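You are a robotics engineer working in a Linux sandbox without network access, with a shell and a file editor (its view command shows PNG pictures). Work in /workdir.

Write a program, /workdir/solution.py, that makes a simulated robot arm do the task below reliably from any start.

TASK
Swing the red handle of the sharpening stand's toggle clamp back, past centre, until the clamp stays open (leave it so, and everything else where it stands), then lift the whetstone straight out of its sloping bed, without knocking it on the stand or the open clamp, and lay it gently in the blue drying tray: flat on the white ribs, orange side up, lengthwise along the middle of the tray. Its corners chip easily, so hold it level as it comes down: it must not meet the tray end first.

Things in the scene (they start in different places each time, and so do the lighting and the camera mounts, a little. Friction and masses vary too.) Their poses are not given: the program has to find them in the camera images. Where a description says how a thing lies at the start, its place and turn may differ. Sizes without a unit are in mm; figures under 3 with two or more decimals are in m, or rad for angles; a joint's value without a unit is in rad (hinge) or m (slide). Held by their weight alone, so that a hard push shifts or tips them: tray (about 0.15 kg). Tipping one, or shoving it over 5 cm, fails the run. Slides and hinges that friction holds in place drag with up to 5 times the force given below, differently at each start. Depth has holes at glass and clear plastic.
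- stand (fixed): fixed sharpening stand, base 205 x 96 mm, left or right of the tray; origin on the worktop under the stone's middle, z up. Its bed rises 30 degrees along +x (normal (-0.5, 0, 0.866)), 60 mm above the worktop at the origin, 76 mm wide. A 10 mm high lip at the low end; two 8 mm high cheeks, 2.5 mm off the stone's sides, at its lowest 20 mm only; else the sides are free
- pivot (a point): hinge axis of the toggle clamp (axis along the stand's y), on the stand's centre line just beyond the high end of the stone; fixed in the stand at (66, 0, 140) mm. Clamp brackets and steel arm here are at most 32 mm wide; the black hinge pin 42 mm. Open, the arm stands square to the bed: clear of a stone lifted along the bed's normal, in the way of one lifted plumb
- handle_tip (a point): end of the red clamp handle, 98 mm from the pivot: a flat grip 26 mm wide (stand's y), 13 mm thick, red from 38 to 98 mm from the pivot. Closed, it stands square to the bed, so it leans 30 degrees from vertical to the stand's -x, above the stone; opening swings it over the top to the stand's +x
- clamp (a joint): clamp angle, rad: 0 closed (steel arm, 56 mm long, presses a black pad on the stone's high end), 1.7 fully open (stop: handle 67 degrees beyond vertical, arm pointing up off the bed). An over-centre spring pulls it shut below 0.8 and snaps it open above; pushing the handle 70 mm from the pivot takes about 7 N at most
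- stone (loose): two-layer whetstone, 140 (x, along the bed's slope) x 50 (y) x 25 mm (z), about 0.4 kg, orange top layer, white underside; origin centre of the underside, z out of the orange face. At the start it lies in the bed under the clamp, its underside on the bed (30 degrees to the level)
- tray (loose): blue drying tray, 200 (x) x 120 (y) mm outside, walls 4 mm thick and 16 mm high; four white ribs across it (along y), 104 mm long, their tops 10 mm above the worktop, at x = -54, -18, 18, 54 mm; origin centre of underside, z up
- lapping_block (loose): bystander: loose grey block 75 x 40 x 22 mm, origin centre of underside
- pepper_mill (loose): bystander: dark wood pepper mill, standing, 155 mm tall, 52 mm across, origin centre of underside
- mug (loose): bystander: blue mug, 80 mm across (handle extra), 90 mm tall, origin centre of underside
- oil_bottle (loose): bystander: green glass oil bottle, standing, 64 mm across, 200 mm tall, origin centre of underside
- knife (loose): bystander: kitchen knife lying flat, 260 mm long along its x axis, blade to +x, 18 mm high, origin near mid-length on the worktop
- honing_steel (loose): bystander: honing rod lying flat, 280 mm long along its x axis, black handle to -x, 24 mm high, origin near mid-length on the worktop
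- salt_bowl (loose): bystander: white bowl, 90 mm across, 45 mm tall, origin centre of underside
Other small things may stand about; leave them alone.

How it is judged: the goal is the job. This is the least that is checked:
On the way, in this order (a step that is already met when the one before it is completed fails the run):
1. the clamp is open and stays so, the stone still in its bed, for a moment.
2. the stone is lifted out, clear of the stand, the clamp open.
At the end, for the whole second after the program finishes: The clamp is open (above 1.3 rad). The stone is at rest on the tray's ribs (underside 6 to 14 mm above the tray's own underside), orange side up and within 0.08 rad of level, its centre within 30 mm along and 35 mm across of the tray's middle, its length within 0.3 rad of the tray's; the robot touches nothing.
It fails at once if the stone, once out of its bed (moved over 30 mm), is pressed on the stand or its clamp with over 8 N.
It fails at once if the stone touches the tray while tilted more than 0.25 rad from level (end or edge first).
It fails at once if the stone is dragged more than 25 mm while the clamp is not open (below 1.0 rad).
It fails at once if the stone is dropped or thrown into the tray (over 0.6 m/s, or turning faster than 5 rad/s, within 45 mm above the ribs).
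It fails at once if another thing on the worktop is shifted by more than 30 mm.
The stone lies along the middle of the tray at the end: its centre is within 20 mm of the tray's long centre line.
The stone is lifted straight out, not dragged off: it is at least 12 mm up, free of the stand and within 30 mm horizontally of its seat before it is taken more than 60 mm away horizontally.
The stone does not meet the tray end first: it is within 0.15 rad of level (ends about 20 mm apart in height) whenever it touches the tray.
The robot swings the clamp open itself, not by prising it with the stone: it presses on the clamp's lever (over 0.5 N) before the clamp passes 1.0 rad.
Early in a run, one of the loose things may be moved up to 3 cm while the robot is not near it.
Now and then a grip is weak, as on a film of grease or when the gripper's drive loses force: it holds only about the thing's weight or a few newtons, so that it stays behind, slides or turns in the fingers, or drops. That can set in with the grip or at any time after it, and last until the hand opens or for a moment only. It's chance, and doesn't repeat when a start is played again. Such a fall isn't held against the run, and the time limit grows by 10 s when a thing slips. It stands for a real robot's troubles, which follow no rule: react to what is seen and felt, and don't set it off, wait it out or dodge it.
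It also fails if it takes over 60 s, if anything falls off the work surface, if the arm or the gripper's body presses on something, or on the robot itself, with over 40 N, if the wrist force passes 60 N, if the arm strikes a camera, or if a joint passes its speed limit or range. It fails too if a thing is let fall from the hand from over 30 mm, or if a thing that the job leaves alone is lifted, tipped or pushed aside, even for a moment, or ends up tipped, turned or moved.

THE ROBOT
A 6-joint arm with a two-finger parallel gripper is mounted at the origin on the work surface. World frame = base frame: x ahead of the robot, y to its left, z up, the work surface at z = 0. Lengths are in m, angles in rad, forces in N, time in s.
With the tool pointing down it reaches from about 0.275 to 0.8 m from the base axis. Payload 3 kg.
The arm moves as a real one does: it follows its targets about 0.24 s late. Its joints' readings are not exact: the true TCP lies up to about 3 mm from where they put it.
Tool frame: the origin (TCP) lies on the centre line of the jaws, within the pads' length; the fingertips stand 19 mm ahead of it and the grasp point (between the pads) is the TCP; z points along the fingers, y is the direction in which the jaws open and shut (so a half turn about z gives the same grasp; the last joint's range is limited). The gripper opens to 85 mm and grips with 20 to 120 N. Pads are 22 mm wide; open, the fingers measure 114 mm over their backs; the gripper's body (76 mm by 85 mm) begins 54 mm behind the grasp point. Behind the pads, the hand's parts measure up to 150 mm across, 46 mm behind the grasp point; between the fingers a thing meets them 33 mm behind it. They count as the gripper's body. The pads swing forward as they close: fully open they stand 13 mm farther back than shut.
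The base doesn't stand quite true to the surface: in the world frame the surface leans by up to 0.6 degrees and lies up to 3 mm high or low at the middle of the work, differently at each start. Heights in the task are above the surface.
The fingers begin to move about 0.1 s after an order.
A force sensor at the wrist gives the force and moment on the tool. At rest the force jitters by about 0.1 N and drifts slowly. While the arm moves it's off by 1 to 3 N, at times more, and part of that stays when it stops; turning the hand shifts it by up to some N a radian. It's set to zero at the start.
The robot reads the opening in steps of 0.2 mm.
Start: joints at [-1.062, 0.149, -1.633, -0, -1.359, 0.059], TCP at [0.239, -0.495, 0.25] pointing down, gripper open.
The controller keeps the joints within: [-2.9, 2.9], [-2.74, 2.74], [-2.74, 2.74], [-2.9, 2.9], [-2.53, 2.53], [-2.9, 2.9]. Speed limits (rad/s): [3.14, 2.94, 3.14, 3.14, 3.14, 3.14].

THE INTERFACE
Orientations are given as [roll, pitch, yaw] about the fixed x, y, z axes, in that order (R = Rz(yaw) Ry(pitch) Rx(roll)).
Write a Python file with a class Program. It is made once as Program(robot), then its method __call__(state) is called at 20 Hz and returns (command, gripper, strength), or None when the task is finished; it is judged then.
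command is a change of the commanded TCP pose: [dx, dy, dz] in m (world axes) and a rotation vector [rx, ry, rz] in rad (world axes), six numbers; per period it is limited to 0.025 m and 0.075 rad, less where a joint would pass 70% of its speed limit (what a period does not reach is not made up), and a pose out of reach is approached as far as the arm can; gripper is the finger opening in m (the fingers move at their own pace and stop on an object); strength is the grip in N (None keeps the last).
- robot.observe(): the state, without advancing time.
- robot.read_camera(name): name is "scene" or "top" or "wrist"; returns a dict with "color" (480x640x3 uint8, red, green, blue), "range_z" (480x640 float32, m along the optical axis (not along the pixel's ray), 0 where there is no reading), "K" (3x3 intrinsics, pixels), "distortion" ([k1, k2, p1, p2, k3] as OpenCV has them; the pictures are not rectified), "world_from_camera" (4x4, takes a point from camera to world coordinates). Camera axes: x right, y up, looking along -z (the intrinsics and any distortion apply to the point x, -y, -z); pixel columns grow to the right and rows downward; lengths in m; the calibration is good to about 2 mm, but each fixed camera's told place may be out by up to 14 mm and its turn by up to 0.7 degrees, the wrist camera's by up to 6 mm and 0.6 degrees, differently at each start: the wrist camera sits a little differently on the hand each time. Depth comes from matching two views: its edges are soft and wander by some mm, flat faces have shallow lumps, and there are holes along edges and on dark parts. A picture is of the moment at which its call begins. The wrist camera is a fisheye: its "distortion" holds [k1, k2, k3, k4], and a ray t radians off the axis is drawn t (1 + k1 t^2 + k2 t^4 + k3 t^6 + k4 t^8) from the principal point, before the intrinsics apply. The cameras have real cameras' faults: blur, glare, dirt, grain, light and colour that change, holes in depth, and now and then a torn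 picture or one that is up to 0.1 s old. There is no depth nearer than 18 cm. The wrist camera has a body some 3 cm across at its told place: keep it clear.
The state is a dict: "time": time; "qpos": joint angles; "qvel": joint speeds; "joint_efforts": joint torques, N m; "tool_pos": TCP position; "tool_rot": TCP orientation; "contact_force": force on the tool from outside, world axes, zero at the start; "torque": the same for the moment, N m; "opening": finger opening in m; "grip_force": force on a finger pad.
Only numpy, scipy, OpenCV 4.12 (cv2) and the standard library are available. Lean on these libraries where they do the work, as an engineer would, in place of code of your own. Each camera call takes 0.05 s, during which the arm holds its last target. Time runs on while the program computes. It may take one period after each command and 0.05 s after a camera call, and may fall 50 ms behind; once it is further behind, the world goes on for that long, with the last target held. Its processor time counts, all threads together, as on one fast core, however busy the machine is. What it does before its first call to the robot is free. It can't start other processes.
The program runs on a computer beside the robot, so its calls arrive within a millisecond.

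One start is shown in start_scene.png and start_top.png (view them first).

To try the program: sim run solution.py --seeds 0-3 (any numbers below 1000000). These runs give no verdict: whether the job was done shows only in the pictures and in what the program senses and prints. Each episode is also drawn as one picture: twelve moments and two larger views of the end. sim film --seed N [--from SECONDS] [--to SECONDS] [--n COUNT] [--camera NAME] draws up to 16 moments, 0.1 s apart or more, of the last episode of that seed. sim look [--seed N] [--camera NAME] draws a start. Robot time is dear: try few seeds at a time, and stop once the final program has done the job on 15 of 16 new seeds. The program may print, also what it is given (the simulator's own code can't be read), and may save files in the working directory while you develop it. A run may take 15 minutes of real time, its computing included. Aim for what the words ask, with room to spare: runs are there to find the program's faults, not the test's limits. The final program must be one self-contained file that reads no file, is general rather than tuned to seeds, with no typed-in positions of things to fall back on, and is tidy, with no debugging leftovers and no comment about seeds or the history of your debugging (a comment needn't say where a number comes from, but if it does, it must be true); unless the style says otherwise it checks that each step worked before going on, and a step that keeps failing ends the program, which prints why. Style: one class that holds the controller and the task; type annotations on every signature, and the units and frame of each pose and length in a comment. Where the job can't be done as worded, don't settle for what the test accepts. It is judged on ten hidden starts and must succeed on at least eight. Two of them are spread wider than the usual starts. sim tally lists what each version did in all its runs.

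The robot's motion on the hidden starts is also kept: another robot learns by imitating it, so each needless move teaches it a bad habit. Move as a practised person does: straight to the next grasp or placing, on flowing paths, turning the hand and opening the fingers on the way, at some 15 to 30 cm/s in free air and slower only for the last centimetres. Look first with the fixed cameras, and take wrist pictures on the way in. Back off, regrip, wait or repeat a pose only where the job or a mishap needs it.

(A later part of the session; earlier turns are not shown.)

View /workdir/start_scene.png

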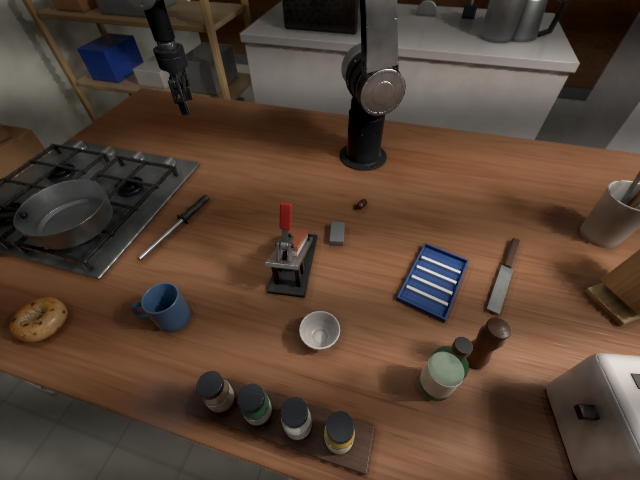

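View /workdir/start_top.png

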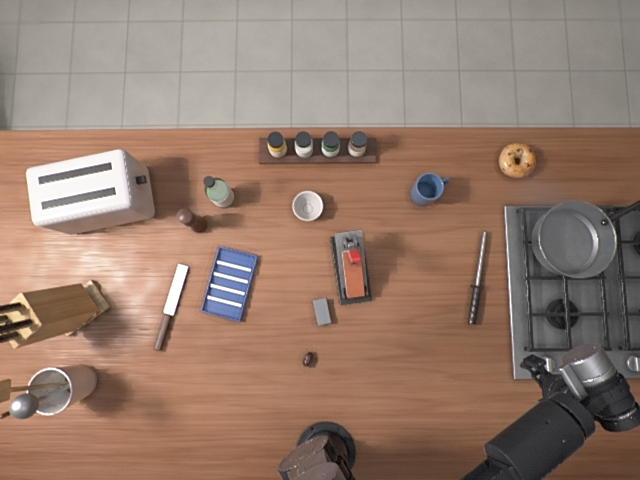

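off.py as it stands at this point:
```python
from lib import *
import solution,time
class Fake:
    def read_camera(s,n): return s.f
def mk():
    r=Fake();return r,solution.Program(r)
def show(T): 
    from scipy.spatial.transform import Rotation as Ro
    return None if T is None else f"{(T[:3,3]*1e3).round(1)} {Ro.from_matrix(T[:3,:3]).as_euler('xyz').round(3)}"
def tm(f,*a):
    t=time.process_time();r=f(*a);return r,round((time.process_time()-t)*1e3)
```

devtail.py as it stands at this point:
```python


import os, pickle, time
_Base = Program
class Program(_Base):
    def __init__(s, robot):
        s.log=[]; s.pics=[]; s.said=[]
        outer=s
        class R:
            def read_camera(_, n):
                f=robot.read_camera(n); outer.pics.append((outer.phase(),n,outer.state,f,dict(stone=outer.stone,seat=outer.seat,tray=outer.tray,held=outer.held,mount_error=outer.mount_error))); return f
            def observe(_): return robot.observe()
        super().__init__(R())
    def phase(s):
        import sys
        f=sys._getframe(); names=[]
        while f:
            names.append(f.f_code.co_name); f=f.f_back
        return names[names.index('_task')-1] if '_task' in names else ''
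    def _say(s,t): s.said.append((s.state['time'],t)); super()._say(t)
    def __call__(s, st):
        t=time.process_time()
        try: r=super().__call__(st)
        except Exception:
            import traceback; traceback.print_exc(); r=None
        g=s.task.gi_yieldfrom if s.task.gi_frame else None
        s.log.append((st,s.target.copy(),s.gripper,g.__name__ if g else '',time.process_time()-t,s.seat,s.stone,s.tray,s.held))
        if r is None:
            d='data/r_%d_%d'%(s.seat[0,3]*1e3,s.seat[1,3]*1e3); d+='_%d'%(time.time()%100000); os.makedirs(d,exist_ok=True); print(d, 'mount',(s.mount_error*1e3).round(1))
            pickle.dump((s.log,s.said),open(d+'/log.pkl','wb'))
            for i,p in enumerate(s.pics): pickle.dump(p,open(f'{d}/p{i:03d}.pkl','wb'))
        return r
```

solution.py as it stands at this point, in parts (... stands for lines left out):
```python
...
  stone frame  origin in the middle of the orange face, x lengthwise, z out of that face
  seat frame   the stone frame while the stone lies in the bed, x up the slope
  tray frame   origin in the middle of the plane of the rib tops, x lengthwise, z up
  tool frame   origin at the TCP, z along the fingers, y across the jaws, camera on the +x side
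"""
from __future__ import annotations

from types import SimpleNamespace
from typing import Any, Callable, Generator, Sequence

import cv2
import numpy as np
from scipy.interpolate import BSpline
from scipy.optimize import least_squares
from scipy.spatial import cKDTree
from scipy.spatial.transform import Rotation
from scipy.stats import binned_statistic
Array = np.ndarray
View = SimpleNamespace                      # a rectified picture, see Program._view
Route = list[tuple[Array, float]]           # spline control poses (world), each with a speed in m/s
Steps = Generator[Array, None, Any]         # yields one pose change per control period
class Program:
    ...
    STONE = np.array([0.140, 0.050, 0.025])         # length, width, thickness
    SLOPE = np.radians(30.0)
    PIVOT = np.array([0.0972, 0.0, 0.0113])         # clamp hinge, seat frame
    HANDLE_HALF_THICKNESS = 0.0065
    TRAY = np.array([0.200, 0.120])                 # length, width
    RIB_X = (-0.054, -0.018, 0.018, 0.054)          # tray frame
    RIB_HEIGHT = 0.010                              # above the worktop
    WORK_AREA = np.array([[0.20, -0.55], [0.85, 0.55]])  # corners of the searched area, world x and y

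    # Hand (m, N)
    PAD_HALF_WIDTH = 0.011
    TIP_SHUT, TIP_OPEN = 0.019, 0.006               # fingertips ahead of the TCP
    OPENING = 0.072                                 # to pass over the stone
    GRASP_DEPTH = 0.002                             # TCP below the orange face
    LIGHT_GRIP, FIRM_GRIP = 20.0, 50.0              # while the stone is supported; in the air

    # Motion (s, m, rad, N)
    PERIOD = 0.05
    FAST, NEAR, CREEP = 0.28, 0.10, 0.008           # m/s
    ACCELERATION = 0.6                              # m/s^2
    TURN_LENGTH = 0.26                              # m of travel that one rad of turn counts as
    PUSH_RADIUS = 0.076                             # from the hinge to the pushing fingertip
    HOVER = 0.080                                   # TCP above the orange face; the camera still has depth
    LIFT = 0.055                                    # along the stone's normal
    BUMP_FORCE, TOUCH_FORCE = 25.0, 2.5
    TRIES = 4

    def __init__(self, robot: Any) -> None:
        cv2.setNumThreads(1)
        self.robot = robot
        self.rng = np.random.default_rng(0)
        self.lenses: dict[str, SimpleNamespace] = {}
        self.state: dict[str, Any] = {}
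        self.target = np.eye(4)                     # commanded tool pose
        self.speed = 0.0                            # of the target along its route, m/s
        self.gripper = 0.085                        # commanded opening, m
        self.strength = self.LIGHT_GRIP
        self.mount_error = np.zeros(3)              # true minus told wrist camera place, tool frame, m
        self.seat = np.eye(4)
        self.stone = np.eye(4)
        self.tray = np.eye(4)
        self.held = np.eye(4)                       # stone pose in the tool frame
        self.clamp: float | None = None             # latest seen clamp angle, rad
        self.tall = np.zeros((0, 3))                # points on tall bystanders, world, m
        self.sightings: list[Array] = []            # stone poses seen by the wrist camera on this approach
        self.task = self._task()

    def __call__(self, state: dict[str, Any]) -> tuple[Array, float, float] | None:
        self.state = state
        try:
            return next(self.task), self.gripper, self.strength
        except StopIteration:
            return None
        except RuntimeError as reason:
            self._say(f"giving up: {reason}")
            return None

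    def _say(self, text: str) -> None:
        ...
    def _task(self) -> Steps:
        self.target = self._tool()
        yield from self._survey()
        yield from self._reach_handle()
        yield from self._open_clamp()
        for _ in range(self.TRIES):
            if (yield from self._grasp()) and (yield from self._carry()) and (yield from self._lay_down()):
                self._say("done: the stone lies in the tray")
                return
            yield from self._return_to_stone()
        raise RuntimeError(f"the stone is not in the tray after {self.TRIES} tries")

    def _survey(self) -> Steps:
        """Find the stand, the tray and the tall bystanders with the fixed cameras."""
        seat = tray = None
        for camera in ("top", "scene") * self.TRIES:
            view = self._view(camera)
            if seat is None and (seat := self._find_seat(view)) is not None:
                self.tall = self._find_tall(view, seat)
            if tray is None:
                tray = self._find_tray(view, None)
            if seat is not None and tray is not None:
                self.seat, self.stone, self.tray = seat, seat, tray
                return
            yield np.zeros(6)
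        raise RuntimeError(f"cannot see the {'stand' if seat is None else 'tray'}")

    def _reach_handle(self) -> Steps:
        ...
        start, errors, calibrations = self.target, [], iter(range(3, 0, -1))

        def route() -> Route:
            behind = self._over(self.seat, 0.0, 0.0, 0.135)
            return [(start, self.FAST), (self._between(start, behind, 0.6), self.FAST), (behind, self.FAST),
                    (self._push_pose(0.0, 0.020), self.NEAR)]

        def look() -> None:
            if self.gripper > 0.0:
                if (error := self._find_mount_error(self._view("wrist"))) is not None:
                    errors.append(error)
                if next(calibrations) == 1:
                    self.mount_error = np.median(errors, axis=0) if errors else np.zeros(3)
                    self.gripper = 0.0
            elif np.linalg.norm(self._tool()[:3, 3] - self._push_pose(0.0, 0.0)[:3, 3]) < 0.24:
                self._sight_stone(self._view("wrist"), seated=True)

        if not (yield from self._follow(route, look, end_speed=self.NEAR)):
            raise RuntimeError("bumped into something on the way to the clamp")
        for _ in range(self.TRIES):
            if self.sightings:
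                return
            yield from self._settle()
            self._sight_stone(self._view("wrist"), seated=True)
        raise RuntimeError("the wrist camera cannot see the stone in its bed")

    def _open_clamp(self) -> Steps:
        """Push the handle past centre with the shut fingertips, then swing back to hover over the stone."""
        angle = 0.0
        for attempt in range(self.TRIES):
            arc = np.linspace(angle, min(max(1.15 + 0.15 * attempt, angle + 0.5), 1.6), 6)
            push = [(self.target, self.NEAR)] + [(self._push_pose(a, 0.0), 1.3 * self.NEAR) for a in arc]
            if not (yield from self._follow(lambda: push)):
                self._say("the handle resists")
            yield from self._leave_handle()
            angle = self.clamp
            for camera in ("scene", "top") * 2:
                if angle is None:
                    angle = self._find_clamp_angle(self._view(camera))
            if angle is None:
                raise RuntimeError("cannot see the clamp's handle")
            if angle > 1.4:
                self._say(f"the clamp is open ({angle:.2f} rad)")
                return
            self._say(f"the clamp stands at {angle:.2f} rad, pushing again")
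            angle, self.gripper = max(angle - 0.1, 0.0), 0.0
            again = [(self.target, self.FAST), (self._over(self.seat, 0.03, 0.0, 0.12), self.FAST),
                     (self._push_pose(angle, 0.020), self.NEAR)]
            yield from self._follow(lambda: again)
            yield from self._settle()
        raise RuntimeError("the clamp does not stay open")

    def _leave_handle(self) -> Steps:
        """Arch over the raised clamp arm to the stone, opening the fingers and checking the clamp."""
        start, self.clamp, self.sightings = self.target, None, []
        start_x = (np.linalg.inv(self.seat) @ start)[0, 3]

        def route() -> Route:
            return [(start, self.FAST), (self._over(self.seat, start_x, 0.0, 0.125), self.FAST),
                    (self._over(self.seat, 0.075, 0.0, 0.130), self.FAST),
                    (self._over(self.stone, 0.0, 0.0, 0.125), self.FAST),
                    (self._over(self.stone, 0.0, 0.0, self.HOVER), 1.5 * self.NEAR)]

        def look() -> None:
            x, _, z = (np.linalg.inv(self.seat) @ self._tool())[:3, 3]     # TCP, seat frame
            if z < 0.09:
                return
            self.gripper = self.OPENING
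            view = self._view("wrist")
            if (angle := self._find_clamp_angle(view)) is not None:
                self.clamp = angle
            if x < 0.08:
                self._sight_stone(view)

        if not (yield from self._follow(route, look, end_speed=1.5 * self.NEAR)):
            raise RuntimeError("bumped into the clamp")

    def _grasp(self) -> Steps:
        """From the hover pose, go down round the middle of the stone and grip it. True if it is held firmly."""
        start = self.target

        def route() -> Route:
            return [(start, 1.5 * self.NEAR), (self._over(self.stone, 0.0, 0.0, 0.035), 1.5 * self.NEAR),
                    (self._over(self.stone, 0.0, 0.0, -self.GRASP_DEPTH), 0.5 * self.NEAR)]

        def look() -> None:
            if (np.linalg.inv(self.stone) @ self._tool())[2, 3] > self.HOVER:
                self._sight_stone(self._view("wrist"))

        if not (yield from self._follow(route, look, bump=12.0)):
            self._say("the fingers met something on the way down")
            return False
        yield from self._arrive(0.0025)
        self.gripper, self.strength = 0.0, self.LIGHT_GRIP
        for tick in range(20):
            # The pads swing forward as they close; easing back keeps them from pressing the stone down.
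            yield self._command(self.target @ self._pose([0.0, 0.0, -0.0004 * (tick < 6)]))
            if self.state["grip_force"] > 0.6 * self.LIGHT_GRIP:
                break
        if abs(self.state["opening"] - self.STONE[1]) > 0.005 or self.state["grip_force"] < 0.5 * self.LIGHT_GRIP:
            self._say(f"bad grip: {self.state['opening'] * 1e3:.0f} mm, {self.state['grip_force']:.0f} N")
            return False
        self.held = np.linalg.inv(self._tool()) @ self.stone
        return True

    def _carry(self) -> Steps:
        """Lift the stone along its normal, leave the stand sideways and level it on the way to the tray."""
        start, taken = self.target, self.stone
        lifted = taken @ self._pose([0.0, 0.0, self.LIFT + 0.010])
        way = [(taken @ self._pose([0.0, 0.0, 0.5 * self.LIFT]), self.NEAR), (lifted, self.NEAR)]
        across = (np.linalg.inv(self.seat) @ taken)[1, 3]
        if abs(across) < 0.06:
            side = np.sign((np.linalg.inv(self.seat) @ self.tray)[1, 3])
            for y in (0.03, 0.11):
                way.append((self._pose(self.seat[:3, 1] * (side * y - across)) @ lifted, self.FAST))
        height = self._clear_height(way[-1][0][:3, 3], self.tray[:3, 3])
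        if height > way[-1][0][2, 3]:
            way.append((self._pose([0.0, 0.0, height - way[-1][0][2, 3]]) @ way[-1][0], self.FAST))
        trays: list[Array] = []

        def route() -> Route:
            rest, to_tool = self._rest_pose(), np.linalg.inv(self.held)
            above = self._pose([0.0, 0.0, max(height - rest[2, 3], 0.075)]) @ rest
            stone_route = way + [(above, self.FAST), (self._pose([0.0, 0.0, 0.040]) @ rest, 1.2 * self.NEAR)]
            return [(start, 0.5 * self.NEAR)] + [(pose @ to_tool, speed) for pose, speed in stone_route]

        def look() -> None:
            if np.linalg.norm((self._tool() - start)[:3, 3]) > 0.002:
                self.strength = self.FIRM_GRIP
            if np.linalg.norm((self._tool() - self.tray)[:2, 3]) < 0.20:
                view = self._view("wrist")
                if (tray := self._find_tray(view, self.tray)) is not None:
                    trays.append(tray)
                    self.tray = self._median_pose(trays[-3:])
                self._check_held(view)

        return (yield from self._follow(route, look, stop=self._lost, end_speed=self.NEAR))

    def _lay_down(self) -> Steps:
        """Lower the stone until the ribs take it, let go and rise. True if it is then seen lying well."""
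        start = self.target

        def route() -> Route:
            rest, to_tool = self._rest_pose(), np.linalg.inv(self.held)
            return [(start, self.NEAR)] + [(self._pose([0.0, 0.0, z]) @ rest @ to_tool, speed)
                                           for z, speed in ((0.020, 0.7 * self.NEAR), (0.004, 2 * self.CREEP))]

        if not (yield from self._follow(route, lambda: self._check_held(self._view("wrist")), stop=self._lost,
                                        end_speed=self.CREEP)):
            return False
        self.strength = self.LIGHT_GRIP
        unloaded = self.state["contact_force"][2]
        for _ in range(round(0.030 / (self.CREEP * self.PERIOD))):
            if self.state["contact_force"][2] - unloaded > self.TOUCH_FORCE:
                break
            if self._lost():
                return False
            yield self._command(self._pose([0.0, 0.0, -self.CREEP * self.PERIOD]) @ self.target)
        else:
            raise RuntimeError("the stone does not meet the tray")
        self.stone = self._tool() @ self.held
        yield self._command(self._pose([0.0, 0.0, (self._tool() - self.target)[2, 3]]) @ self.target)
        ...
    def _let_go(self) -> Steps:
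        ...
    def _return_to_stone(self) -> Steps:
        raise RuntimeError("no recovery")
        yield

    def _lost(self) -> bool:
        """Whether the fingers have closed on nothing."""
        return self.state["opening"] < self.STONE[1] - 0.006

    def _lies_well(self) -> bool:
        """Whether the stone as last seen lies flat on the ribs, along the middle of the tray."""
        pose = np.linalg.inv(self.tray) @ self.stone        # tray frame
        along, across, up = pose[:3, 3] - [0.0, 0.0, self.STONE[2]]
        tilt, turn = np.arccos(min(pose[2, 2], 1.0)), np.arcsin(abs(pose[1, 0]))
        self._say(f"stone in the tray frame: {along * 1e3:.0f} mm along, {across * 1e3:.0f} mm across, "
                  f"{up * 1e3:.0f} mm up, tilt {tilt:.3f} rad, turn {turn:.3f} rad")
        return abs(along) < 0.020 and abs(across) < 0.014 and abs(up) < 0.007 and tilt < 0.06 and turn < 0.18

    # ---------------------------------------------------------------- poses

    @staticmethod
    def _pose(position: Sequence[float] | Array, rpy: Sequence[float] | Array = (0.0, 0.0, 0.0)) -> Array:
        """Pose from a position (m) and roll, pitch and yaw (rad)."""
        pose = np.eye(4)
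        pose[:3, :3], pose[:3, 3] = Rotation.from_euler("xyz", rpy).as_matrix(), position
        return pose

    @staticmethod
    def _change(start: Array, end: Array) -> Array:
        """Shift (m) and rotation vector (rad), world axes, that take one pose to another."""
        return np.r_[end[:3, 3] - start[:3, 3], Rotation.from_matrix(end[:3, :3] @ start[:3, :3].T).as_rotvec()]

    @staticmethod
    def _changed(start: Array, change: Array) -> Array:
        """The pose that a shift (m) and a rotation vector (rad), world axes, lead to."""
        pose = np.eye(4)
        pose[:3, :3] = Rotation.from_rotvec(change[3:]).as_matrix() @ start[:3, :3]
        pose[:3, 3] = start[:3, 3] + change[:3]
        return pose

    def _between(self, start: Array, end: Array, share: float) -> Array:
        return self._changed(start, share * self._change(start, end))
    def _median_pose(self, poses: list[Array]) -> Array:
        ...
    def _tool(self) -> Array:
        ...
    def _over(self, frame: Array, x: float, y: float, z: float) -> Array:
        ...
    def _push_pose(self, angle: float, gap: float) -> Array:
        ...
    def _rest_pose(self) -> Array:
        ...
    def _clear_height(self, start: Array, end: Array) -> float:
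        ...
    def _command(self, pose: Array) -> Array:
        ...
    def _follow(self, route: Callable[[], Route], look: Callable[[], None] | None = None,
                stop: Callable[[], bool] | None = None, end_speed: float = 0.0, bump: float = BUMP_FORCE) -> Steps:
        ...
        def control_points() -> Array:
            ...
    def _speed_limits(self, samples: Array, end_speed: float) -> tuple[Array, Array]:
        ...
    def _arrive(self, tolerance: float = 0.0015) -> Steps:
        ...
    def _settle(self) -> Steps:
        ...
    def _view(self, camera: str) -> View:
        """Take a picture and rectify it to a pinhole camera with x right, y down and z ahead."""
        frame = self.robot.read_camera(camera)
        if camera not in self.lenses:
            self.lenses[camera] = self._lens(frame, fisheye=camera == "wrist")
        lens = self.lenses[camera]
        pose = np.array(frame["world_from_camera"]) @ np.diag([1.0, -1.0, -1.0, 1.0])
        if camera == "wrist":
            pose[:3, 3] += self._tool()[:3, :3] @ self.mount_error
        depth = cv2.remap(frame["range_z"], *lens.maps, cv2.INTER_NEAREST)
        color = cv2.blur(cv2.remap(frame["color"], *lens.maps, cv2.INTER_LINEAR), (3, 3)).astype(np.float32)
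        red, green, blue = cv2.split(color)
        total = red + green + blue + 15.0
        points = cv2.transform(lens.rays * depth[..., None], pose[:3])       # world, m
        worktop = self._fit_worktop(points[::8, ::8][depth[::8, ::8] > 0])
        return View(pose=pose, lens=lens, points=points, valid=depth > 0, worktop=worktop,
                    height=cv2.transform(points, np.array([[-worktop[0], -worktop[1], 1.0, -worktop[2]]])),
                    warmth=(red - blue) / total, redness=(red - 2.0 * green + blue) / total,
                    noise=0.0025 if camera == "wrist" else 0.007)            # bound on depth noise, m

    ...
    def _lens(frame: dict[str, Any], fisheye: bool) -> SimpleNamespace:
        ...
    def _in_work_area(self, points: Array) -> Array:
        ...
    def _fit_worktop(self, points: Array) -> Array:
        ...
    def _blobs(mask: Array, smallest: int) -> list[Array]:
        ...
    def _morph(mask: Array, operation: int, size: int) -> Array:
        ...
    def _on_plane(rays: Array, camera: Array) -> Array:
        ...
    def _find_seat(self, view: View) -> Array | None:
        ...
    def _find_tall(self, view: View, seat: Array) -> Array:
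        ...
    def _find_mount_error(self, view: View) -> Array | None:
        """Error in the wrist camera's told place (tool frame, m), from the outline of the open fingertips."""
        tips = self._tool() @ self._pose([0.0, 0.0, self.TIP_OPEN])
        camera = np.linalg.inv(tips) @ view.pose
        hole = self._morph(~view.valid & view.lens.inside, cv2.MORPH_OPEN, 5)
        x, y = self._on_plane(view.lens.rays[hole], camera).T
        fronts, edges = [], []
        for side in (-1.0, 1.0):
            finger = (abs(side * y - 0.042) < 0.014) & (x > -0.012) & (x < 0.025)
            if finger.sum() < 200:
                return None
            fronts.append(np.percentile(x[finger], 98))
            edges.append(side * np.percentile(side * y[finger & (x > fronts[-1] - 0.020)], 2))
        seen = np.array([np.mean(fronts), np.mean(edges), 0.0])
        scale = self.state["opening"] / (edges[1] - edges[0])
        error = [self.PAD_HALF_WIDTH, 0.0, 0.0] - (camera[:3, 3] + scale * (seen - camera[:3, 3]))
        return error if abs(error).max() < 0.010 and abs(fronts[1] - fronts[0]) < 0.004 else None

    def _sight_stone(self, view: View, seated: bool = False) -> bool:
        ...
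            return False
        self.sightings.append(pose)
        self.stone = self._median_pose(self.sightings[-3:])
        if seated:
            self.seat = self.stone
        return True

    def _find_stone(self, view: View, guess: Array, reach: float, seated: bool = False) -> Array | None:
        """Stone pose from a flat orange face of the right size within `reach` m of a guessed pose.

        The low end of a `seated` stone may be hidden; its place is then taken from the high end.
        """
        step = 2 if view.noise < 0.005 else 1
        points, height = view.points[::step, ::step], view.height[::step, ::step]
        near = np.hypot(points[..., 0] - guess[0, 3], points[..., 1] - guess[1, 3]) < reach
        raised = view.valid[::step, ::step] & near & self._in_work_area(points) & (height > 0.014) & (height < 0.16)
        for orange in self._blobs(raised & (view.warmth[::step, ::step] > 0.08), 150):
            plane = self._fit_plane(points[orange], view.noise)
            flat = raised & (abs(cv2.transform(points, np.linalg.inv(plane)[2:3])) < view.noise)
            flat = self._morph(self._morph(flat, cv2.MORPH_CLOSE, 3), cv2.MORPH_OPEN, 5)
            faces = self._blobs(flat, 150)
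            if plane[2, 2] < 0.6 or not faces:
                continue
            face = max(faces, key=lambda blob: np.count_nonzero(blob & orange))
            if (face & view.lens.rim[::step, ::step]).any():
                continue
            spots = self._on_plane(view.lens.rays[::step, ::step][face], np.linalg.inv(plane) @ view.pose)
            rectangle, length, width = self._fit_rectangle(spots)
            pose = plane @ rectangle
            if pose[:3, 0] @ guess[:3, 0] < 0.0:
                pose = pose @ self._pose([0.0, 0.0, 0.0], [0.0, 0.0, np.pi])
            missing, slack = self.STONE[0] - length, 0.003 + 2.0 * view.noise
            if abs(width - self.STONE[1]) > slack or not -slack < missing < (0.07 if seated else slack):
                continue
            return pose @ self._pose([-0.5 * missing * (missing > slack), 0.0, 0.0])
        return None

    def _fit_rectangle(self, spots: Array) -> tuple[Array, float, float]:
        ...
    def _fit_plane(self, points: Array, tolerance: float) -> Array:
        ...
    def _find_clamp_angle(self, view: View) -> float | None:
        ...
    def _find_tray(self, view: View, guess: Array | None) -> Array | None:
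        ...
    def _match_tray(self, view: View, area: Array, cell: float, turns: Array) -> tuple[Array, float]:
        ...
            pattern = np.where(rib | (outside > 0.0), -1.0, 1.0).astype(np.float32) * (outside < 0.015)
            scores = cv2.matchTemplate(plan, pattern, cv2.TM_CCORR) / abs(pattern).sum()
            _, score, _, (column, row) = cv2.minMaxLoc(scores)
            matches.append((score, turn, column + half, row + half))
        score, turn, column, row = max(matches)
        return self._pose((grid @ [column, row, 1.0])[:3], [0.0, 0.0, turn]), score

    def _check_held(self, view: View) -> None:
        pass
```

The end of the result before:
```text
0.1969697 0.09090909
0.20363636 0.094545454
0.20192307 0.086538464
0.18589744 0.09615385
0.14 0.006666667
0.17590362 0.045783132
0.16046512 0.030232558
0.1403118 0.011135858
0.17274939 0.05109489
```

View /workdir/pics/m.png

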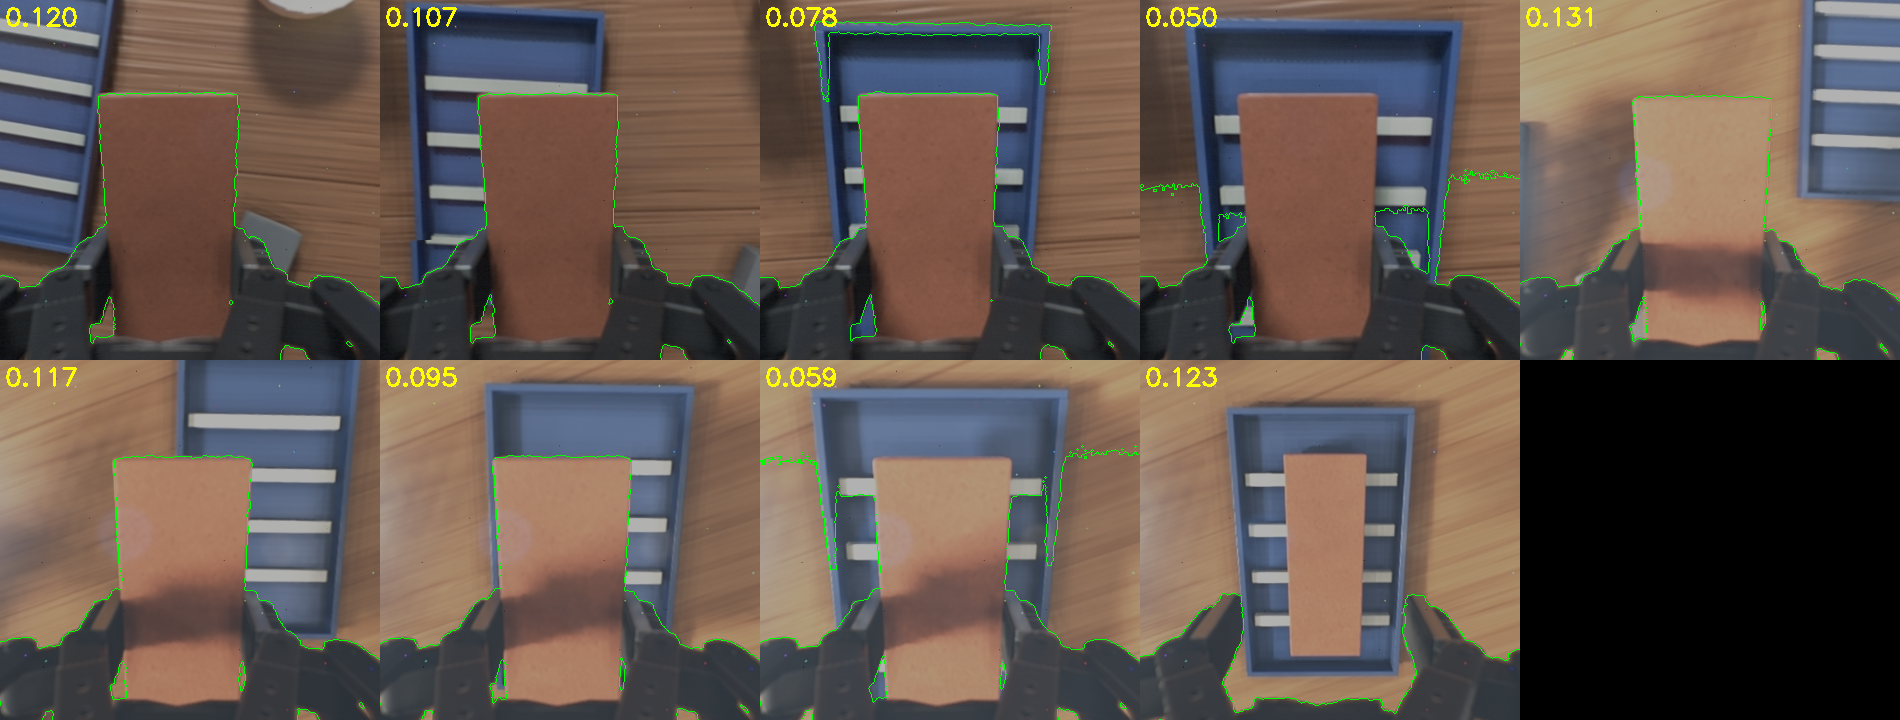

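```bash
cd /workdir; python3 - <<'E'
s=open('solution.py').read()
def rep(a,b):
    global s
    assert s.count(a)==1,a
    s=s.replace(a,b)
def between(a,b,new):
    global s
    i=s.index(a); j=s.index(b,i) if b else len(s); s=s[:i]+new+s[j:]
rep("20.0, 50.0              # while the stone is supported; in the air","20.0, 40.0              # to take the stone up; to carry it")
rep("GRASP_DEPTH = 0.002 ","GRASP_DEPTH = 0.003 ")
rep("0.28, 0.10, 0.008","0.28, 0.10, 0.010")
rep("LIFT = 0.055 ","LIFT = 0.065 ")
rep("self.LIFT + 0.010","self.LIFT")
rep("from types import","from collections import deque\nfrom types import")
rep("        self.task = self._task()","""        self.holds: list[Array] = []                # stone poses in the tool frame seen since the grasp
        self.upward: deque[float] = deque(maxlen=10)    # recent upward forces on the tool, N
        self.task = self._task()""")
rep("""        self.state = state
""","""        self.state = state
        self.upward.append(state["contact_force"][2])
""")
between("        for _ in range(self.TRIES):\n            if (yield from self._grasp())","    def _survey",'''        for _ in range(self.TRIES):
            if self._holding() or (yield from self._grasp()):
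                if (yield from self._carry()):
                    yield from self._lay_down()
            if self._holding():
                continue
            yield from self._look_for_stone()
            if self._lies_well():
                self._say("done: the stone lies in the tray")
                return
            yield from self._return_to_stone()
        raise RuntimeError(f"the stone is not in the tray after {self.TRIES} tries")

''')
between("        yield from self._arrive(0.0025)","    def _carry",'''        grasp = self.target
        for _ in range(2):
            yield from self._arrive(0.0025)
            self.gripper, self.strength = 0.0, self.LIGHT_GRIP
            for tick in range(12):
                # The pads swing forward as they close; starting to rise keeps them from pressing the stone down.
                yield self._command(self.target @ self._pose([0.0, 0.0, -self.RISE * self.PERIOD * (tick < 6)]))
                if self._holding() and self.state["grip_force"] > 0.6 * self.LIGHT_GRIP:
                    self.held, self.holds, self.speed = np.linalg.inv(self._tool()) @ self.stone, [], self.RISE
                    return True
            self._say(f"bad grip: {self.state['opening'] * 1e3:.0f} mm, {self.state['grip_force']:.0f} N")
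            yield from self._open_fingers()
            yield self._command(grasp)
        return False

''')
rep("    FAST, NEAR, CREEP = 0.28, 0.10, 0.010           # m/s","    FAST, NEAR, RISE, CREEP = 0.28, 0.10, 0.03, 0.01    # m/s")
rep("        start, taken = self.target, self.stone\n","        start, taken = self.target, self._tool() @ self.held\n")
rep("""        way = [(taken @ self._pose([0.0, 0.0, 0.5 * self.LIFT]), self.NEAR), (lifted, self.NEAR)]""",
"""        way = [(taken @ self._pose([0.0, 0.0, 0.5 * self.LIFT]), self.NEAR), (lifted, 1.5 * self.NEAR)]""")
between("        def look() -> None:\n            if np.linalg.norm((self._tool() - start)","    def _lies_well",'''        def look() -> None:
            if np.linalg.norm((self._tool() - start)[:3, 3]) > 0.005:
                self.strength = self.FIRM_GRIP
            if np.linalg.norm((self._tool() - self.tray)[:2, 3]) < 0.20:
                view = self._view("wrist")
                self._sight_held(view)
                if (tray := self._find_tray(view, self.tray)) is not None:
                    trays.append(tray)
                    self.tray = self._median_pose(trays[-3:])

        if not (yield from self._follow(route, look, lambda: not self._holding(), end_speed=self.NEAR)):
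            self._say("the stone met something" if self._holding() else "the stone slipped out of the fingers")
            return False
        for camera in ("wrist", "scene", "wrist"):
            if not trays and (tray := self._find_tray(self._view(camera), self.tray)) is not None:
                self.tray = tray
                trays.append(tray)
        if not trays:
            self._say("cannot see the tray from here, relying on the survey")
        return True

    def _lay_down(self) -> Steps:
        """Lower the stone, level, until the ribs take its weight, then open the fingers."""
        def above_rest(height: float) -> Array:
            return self._pose([0.0, 0.0, height]) @ self._rest_pose() @ np.linalg.inv(self.held)

        def route() -> Route:
            speeds = ((0.020, 0.7 * self.NEAR), (0.006, 2.5 * self.CREEP), (0.003, self.CREEP),
                      (0.0, self.CREEP), (-0.020, self.CREEP))      # height above the ribs, speed
            return [(start, self.NEAR)] + [(above_rest(z), v) for z, v in speeds if z < gap()[1]]

        def gap() -> tuple[float, float]:
            """Tilt of the stone (rad), and its height above the ribs (m) at the start of this descent."""
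            return (np.arccos(min((self._tool() @ self.held)[2, 2], 1.0)), height)

        for _ in range(2 * self.TRIES):
            pass

    def _open_fingers(self) -> Steps:
        self.gripper = self.OPENING
        for _ in range(20):
            yield np.zeros(6)
            if self.state["opening"] > self.STONE[1] + 0.004:
                return

    def _look_for_stone(self) -> Steps:
        """Draw the open hand back to where its camera has depth and find the stone, wherever it lies."""
        self.gripper = max(self.gripper, self.OPENING)
        over_stand = np.linalg.norm((self.target - self.seat)[:2, 3]) < 0.12
        below = self.seat[2, 3] if over_stand else self.RIB_HEIGHT + self.STONE[2]
        guess = self._pose(self._tool()[:3, 3]) @ self._pose([0.0, 0.0, 0.0], [0.0, 0.0, self.state["tool_rot"][2]])
        for clearance in (0.09, 0.20):
            back = (below + clearance - self.target[2, 3]) / -self.target[2, 2]
            if back > 0.005:
                rise = [(self.target, self.FAST), (self.target @ self._pose([0.0, 0.0, -back]), self.FAST)]
                yield from self._follow(lambda: rise)
            yield from self._arrive(0.010)
            for camera in ("wrist", "wrist", "wrist", "scene", "top"):
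                view = self._view(camera)
                if (pose := self._find_stone(view, guess, 0.3, partial=camera == "wrist")) is not None:
                    self.stone, self.sightings = pose, []
                    if (tray := self._find_tray(view, self.tray)) is not None:
                        self.tray = tray
                    return
                yield np.zeros(6)
        raise RuntimeError("cannot see the stone lying orange side up")

    def _return_to_stone(self) -> Steps:
        """Go to the hover pose over a stone that was dropped or lies badly, and sight it whole."""
        start, self.gripper = self.target, self.OPENING

        def route() -> Route:
            hover = self._over(self.stone, 0.0, 0.0, self.HOVER + 0.015)
            over = self._pose([0.0, 0.0, max(start[2, 3] - hover[2, 3], 0.0)]) @ hover
            return [(start, self.FAST), (over, self.FAST), (hover, self.NEAR)]

        for _ in range(self.TRIES):
            if not (yield from self._follow(route, lambda: self._sight_stone(self._view("wrist")))):
                raise RuntimeError("bumped into something on the way back to the stone")
            yield from self._arrive(0.010)
            self.sightings = []
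            if self._sight_stone(self._view("wrist")):
                if np.linalg.norm((self._over(self.stone, 0.0, 0.0, self.HOVER) - self.target)[:3, 3]) < 0.025:
                    return
            elif (pose := self._find_stone(self._view("wrist"), self.stone, 0.15, partial=True)) is not None:
                self.stone = pose
            start = self.target
        raise RuntimeError("cannot get a clear view of the stone")

    def _holding(self) -> bool:
        """Whether the fingers are closed on something as wide as the stone."""
        return self.gripper == 0.0 and abs(self.state["opening"] - self.STONE[1]) < 0.005

''')
between("        def above_rest(","    def _open_fingers",'''        def above_rest(height: float) -> Array:
            return self._pose([0.0, 0.0, height]) @ self._rest_pose() @ np.linalg.inv(self.held)

        def height_of(tool: Array) -> float:
            return (tool - above_rest(0.0))[2, 3]

        def askew() -> bool:
            """Whether the stone is about to meet the ribs end first."""
            tilt = np.arccos(min((self._tool() @ self.held)[2, 2], 1.0))
            return tilt > 0.07 and height_of(self._tool()) - 0.5 * self.STONE[0] * np.sin(tilt) < 0.025

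        def stop() -> bool:
            return self.upward[-1] - np.median(self.upward) > self.TOUCH_FORCE or askew() or not self._holding()

        def look() -> None:
            self._sight_held(self._view("wrist"))

        for _ in range(2 * self.TRIES):
            start = self.target
            stages = [stage for stage in self.DESCENT if stage[0] < height_of(start)] or self.DESCENT[-1:]
            first = (start, max(stages[0][1], self.speed))
            if (yield from self._follow(lambda: [first] + [(above_rest(z), v) for z, v in stages], look, stop)):
                raise RuntimeError("the stone does not meet the tray")
            if not self._holding():
                self._say("the stone slipped out of the fingers")
                return
            if askew():
                self._say("the stone has turned in the fingers, levelling it")
                up = (self._pose([0.0, 0.0, 0.015]) @ self.target, self.NEAR)
                first = (self.target, self.NEAR)
                yield from self._follow(lambda: [first, up, (above_rest(0.040), self.NEAR)], look)
                yield from self._arrive(0.005)
                continue
            unloaded = np.median(self.upward)
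            yield self._command(self._pose([0.0, 0.0, (self._tool() - self.target)[2, 3]]) @ self.target)
            if self.upward[-1] - unloaded > self.TOUCH_FORCE and height_of(self._tool()) < 0.020:
                yield from self._open_fingers()
                return
        raise RuntimeError("cannot set the stone down level")

''')
rep("    BUMP_FORCE,","""    DESCENT = ((0.020, 0.07), (0.007, 0.025), (0.004, CREEP), (0.0, CREEP), (-0.020, CREEP))    # m over the ribs, m/s
    BUMP_FORCE,""")
rep("""    def _find_stone(self, view: View, guess: Array, reach: float, seated: bool = False)""","""    def _find_stone(self, view: View, guess: Array, reach: float, partial: bool = False)""")
rep("The low end of a `seated` stone may be hidden; its place is then taken from the high end.","With `partial`, the hand may hide the stone's -x end; its place is then taken from the other end.")
rep("(0.07 if seated else slack)","(0.07 if partial else slack)")
between("    def _check_held",None,'''    def _sight_held(self, view: View) -> None:
        """Follow a stone that slides or turns in the fingers."""
        if (held := self._find_held(view)) is None:
            return
        self.holds.append(held)
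        changes = np.array([self._change(self.held, pose) for pose in self.holds[-2:]])
        moved = (np.linalg.norm(changes[:, :3], axis=1) > 0.005) | (np.linalg.norm(changes[:, 3:], axis=1) > 0.05)
        if len(changes) == 2 and moved.all():
            self._say(f"the stone has moved in the fingers: {np.linalg.norm(changes[1, :3]) * 1e3:.0f} mm, "
                      f"{np.linalg.norm(changes[1, 3:]):.2f} rad")
            self.held = held

    def _find_held(self, view: View) -> Array | None:
        """Pose of the gripped stone in the tool frame, from its outline: it is too near to have depth."""
        camera = np.linalg.inv(self._tool()) @ view.pose            # tool frame
        grip = view.lens.matrix @ np.linalg.inv(camera)[:3, 3]
        column, row = (grip[:2] / grip[2]).astype(int)              # the TCP in the picture
        between_pads = np.s_[row - 30:row + 10, column - 30:column + 30]
        warm = view.warmth > max(0.04, 0.5 * np.median(view.warmth[between_pads]))
        mask = self._morph(warm & self._morph(~view.valid, cv2.MORPH_CLOSE, 3), cv2.MORPH_OPEN, 9)
        face = next((blob for blob in self._blobs(mask, 4000) if blob[between_pads].mean() > 0.5), None)
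        if face is None:
            return None
        top = int(face.any(axis=1).argmax())
        rows = np.arange(top + 12, row + 20, 3)
        rows = rows[face[rows].any(axis=1)]
        if len(rows) < 15:
            return None
        left, right = face[rows].argmax(axis=1), face.shape[1] - face[rows, ::-1].argmax(axis=1)
        columns = np.linspace(left[0], right[0] - 1, 20).astype(int)[4:-4]
        pixels = np.r_[np.c_[left, rows], np.c_[right, rows], np.c_[columns, face[:, columns].argmax(axis=0)]] - 0.5
        rays = np.c_[pixels, np.ones(len(pixels))] @ np.linalg.inv(view.lens.matrix).T
        n = len(rows)

        def pose_of(p: Array) -> Array:
            return self._pose(p[:3], [np.pi, p[3], p[4]])

        def misfit(p: Array) -> Array:
            """Distances (m) of the outline from the face's sides and far end."""
            x, y = self._on_plane(rays, np.linalg.inv(pose_of(p)) @ camera).T
            return np.r_[y[:n] - 0.5 * self.STONE[1], y[n:2 * n] + 0.5 * self.STONE[1], x[2 * n:] - 0.5 * self.STONE[0]]

        fit = least_squares(misfit, np.zeros(5), x_scale=[1, 1, 1, 15, 15], max_nfev=15)
        fit = least_squares(misfit, fit.x, x_scale=[1, 1, 1, 15, 15], loss="cauchy", f_scale=0.0004, max_nfev=15)
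        if np.median(abs(fit.fun)) > 0.0005 or abs(fit.x[1]) > 0.005 or abs(fit.x[4]) > 0.08:
            return None
        return pose_of(fit.x)
''')
rep("""        camera = np.linalg.inv(self._tool()) @ view.pose            # tool frame
""","""        camera = self._pose(self.mount_error) @ self.mount          # tool frame
""")
rep("""        tips = self._tool() @ self._pose([0.0, 0.0, self.TIP_OPEN])
        camera = np.linalg.inv(tips) @ view.pose
""","""        camera = self._pose([0.0, 0.0, -self.TIP_OPEN]) @ self.mount        # from the middle of the fingertips
""")
rep("        self.mount_error = np.zeros(3)   ","        self.mount = np.eye(4)                      # told wrist camera pose, tool frame\n        self.mount_error = np.zeros(3)   ")
rep('''        seat = tray = None
''','''        self.mount = np.linalg.inv(self._tool()) @ self._view("wrist").pose
        seat = tray = None
''')
open('solution.py','w').write(s)
E
sed -i 's/mount_error=outer.mount_error/mount_error=outer.mount_error,mount=outer.mount/' devtail.py
cat > t2.py <<'E'
from off import *
import sys
for d in sorted(glob.glob('data/'+sys.argv[1]+'*')):
    r,p=mk(); print(d); ps=load(d)
    q=[q for q in ps if q[1]=='wrist'][0]; r.f=q[3];p.state=q[2]; p.mount=np.linalg.inv(p._tool())@p._view('wrist').pose
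    for i,q in enumerate(ps):
        if q[0] not in('_carry','_lay_down') or q[1]!='wrist': continue
        r.f=q[3];p.state=q[2];p.__dict__.update(q[4]);v=p._view('wrist');h,t=tm(p._find_held,v)
        print(i,f"{q[2]['time']:.2f} z{q[2]['tool_pos'][2]:.3f}",None if h is None else (p._change(p.held,h)*1e3).round(1),t,show(p._find_tray(v,p.tray)))
E
OMP_NUM_THREADS=1 python3 t2.py r_
```

```text
data/r_466_120_15398
15 9.40 z0.131 [ 1.2  0.   1.1 -0.2 31.2  9.1] 16 [ 520.5 -246.    10. ] [ 0.     0.    -0.371]
16 9.65 z0.126 [ 1.2  0.1  1.4 -0.1 25.6  6.1] 13 [ 521.5 -246.5    9.9] [ 0.     0.    -0.351]
17 9.90 z0.117 [ 0.7  0.1  1.7 -0.1 24.   4.7] 16 [ 522.  -246.8    9.7] [ 0.     0.    -0.361]
18 10.15 z0.102 [ 0.7  0.2  2.2 -0.1 37.1  4. ] 18 [ 522.5 -245.5    9.4] [ 0.     0.    -0.361]
19 10.25 z0.095 [ 0.6  0.3  3.3 -0.1 45.3  2.8] 9 [ 523.  -244.5    9.4] [ 0.     0.    -0.361]
20 10.50 z0.077 [ 0.5  0.3  3.6 -0.2 46.8  4.2] 11 [ 523.  -244.5    9.2] [ 0.     0.    -0.361]
21 10.75 z0.059 [ 0.5  0.4  4.1 -0.2 51.   5. ] 10 None
22 11.00 z0.048 [ 0.5  0.6  4.4 -0.1 51.9  3.5] 9 None
23 13.20 z0.123 None 2 [ 521.5 -243.     9.2] [ 0.     0.    -0.361]
data/r_536_-285_15398
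15 8.95 z0.120 [-0.1  0.2  1.6 -0.3 44.5  4.8] 12 [586.5 153.   12.2] [ 0.     0.    -0.061]
16 9.20 z0.114 [-0.5  0.3  2.  -0.2 25.1  4.3] 11 [586.  152.5  11.7] [ 0.     0.    -0.061]
17 9.45 z0.107 [-0.9  0.3  2.2 -0.2 22.3  4.8] 11 [588.3 151.2  11.2] [ 0.     0.    -0.061]
18 9.65 z0.095 [-1.1  0.2  2.3 -0.2  1.3 -1.6] 6 [588.5 151.   11. ] [ 0.     0.    -0.081]
19 9.90 z0.078 [-1.1  0.3  1.9 -0.2 -6.2 -1.5] 9 [587.5 147.   10.8] [ 0.     0.    -0.061]
20 10.15 z0.061 [-1.1  0.3  2.2 -0.2  2.  -1.4] 7 None
21 10.40 z0.050 [-1.1  0.3  2.1 -0.2 -2.  -0.4] 6 None
22 12.65 z0.125 None 2 [586.  149.5  10.7] [ 0.     0.    -0.081]
```

```bash
cd /workdir; python3 - <<'E'
s=open('solution.py').read()
def rep(a,b):
    global s
    assert s.count(a)==1,a
    s=s.replace(a,b)
rep("""        pixels = np.r_[np.c_[left, rows], np.c_[right, rows], np.c_[columns, face[:, columns].argmax(axis=0)]] - 0.5
""","""        pixels = np.r_[self._snap(view, np.c_[left, rows], [1.0, 0.0]), self._snap(view, np.c_[right, rows], [1.0, 0.0]),
                       self._snap(view, np.c_[columns, face[:, columns].argmax(axis=0)], [0.0, 1.0])]
""")
rep("return View(pose=pose, lens=lens,","return View(pose=pose, lens=lens, color=color,")
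s+='''
    @staticmethod
    def _snap(view: View, pixels: Array, direction: Sequence[float]) -> Array:
        """Move outline pixels (column, row) along a direction to the steepest change of colour near them."""
        offsets = np.arange(-6.0, 7.0)
        probes = (pixels[:, None] + offsets[:, None] * direction).astype(np.float32)
        steps = np.linalg.norm(np.diff(cv2.remap(view.color, probes, None, cv2.INTER_LINEAR), axis=1), axis=2)
        weights = np.maximum(steps - 0.6 * steps.max(axis=1, keepdims=True), 1e-6)
        return pixels + np.outer(weights @ (offsets[1:] - 0.5) / weights.sum(axis=1), direction)
'''
open('solution.py','w').write(s)
E
OMP_NUM_THREADS=1 python3 t2.py r_ | cut -c1-62; sed -i 's/top + 12, row + 20, 3/top + 12, row - 35, 2/' solution.py;  OMP_NUM_THREADS=1 python3 t2.py r_ | cut -c1-62
```

```text
data/r_466_120_15398
15 9.40 z0.131 [  1.2  -0.2  -0.2  -0.  -11.4   3.2] 26 [ 520.
16 9.65 z0.126 [-0.  -0.2  0.2 -0.2 24.6  9.6] 18 [ 521.5 -246
17 9.90 z0.117 [ 0.6  0.1  1.3 -0.2 43.3  4.5] 27 [ 522.  -246
18 10.15 z0.102 [ 0.8  0.2  0.6 -0.1 28.   2.1] 19 [ 522.5 -24
19 10.25 z0.095 [ 0.7  0.4  1.  -0.  31.7 -0.8] 13 [ 523.  -24
20 10.50 z0.077 [ 0.6  0.4  1.2 -0.  34.2 -1. ] 15 [ 523.  -24
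21 10.75 z0.059 [ 0.6  0.4  1.2 -0.  33.7 -0.8] 18 None
22 11.00 z0.048 [ 0.6  0.4  1.3 -0.  32.3 -1.5] 15 None
23 13.20 z0.123 None 3 [ 521.5 -243.     9.2] [ 0.     0.    -
data/r_536_-285_15398
15 8.95 z0.120 [-0.4  0.1  2.4 -0.3 78.2  2.6] 14 [586.5 153. 
16 9.20 z0.114 [-0.   0.1  2.6 -0.4 66.2  5.7] 13 [586.  152.5
17 9.45 z0.107 [-0.6  0.1  3.  -0.3 62.4  3.5] 13 [588.3 151.2
18 9.65 z0.095 [ 0.1  0.2  2.8 -0.3 60.2  2.4] 15 [588.5 151. 
19 9.90 z0.078 [ 0.1  0.2  3.  -0.2 57.5  1.5] 14 [587.5 147. 
20 10.15 z0.061 [ 0.   0.1  2.7 -0.2 47.4  2.1] 15 None
21 10.40 z0.050 [-0.   0.1  2.6 -0.2 44.5  1.9] 15 None
22 12.65 z0.125 None 3 [586.  149.5  10.7] [ 0.     0.    -0.0
data/r_466_120_15398
15 9.40 z0.131 [  1.3  -0.   -1.1  -0.  -28.3   0.3] 18 [ 520.
16 9.65 z0.126 [-0.1  0.  -0.7 -0.1  5.9  6.5] 17 [ 521.5 -246
17 9.90 z0.117 [ 0.6  0.  -0.3 -0.1 11.   6.1] 16 [ 522.  -246
18 10.15 z0.102 [ 0.8  0.  -0.1 -0.1 12.3  6. ] 14 [ 522.5 -24
19 10.25 z0.095 [ 0.7  0.1  0.4 -0.1 19.5  4.9] 11 [ 523.  -24
20 10.50 z0.077 [ 0.5  0.1 -0.1 -0.1  5.5  5.6] 15 [ 523.  -24
21 10.75 z0.059 [ 0.5  0.1 -0.  -0.1  7.2  5.2] 13 None
22 11.00 z0.048 [ 0.5  0.1  0.5 -0.1 17.2  4.6] 13 None
23 13.20 z0.123 None 2 [ 521.5 -243.     9.2] [ 0.     0.    -
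data/r_536_-285_15398
15 8.95 z0.120 [-0.6  0.4 -1.9 -0.2 -5.2 -2.5] 19 [586.5 153. 
16 9.20 z0.114 [-0.2  0.6  0.1 -0.2 15.4 -3.6] 12 [586.  152.5
17 9.45 z0.107 [-0.7  0.1  1.6 -0.3 35.6  3.9] 11 [588.3 151.2
18 9.65 z0.095 [ 0.   0.3  0.9 -0.2 20.1 -0. ] 10 [588.5 151. 
19 9.90 z0.078 [-0.   0.3  0.6 -0.2  5.3 -0.5] 10 [587.5 147. 
20 10.15 z0.061 [-0.   0.3  0.6 -0.2  4.2 -0.4] 10 None
21 10.40 z0.050 [-0.1  0.2  0.8 -0.2  6.   0.1] 10 None
22 12.65 z0.125 None 2 [586.  149.5  10.7] [ 0.     0.    -0.0
```

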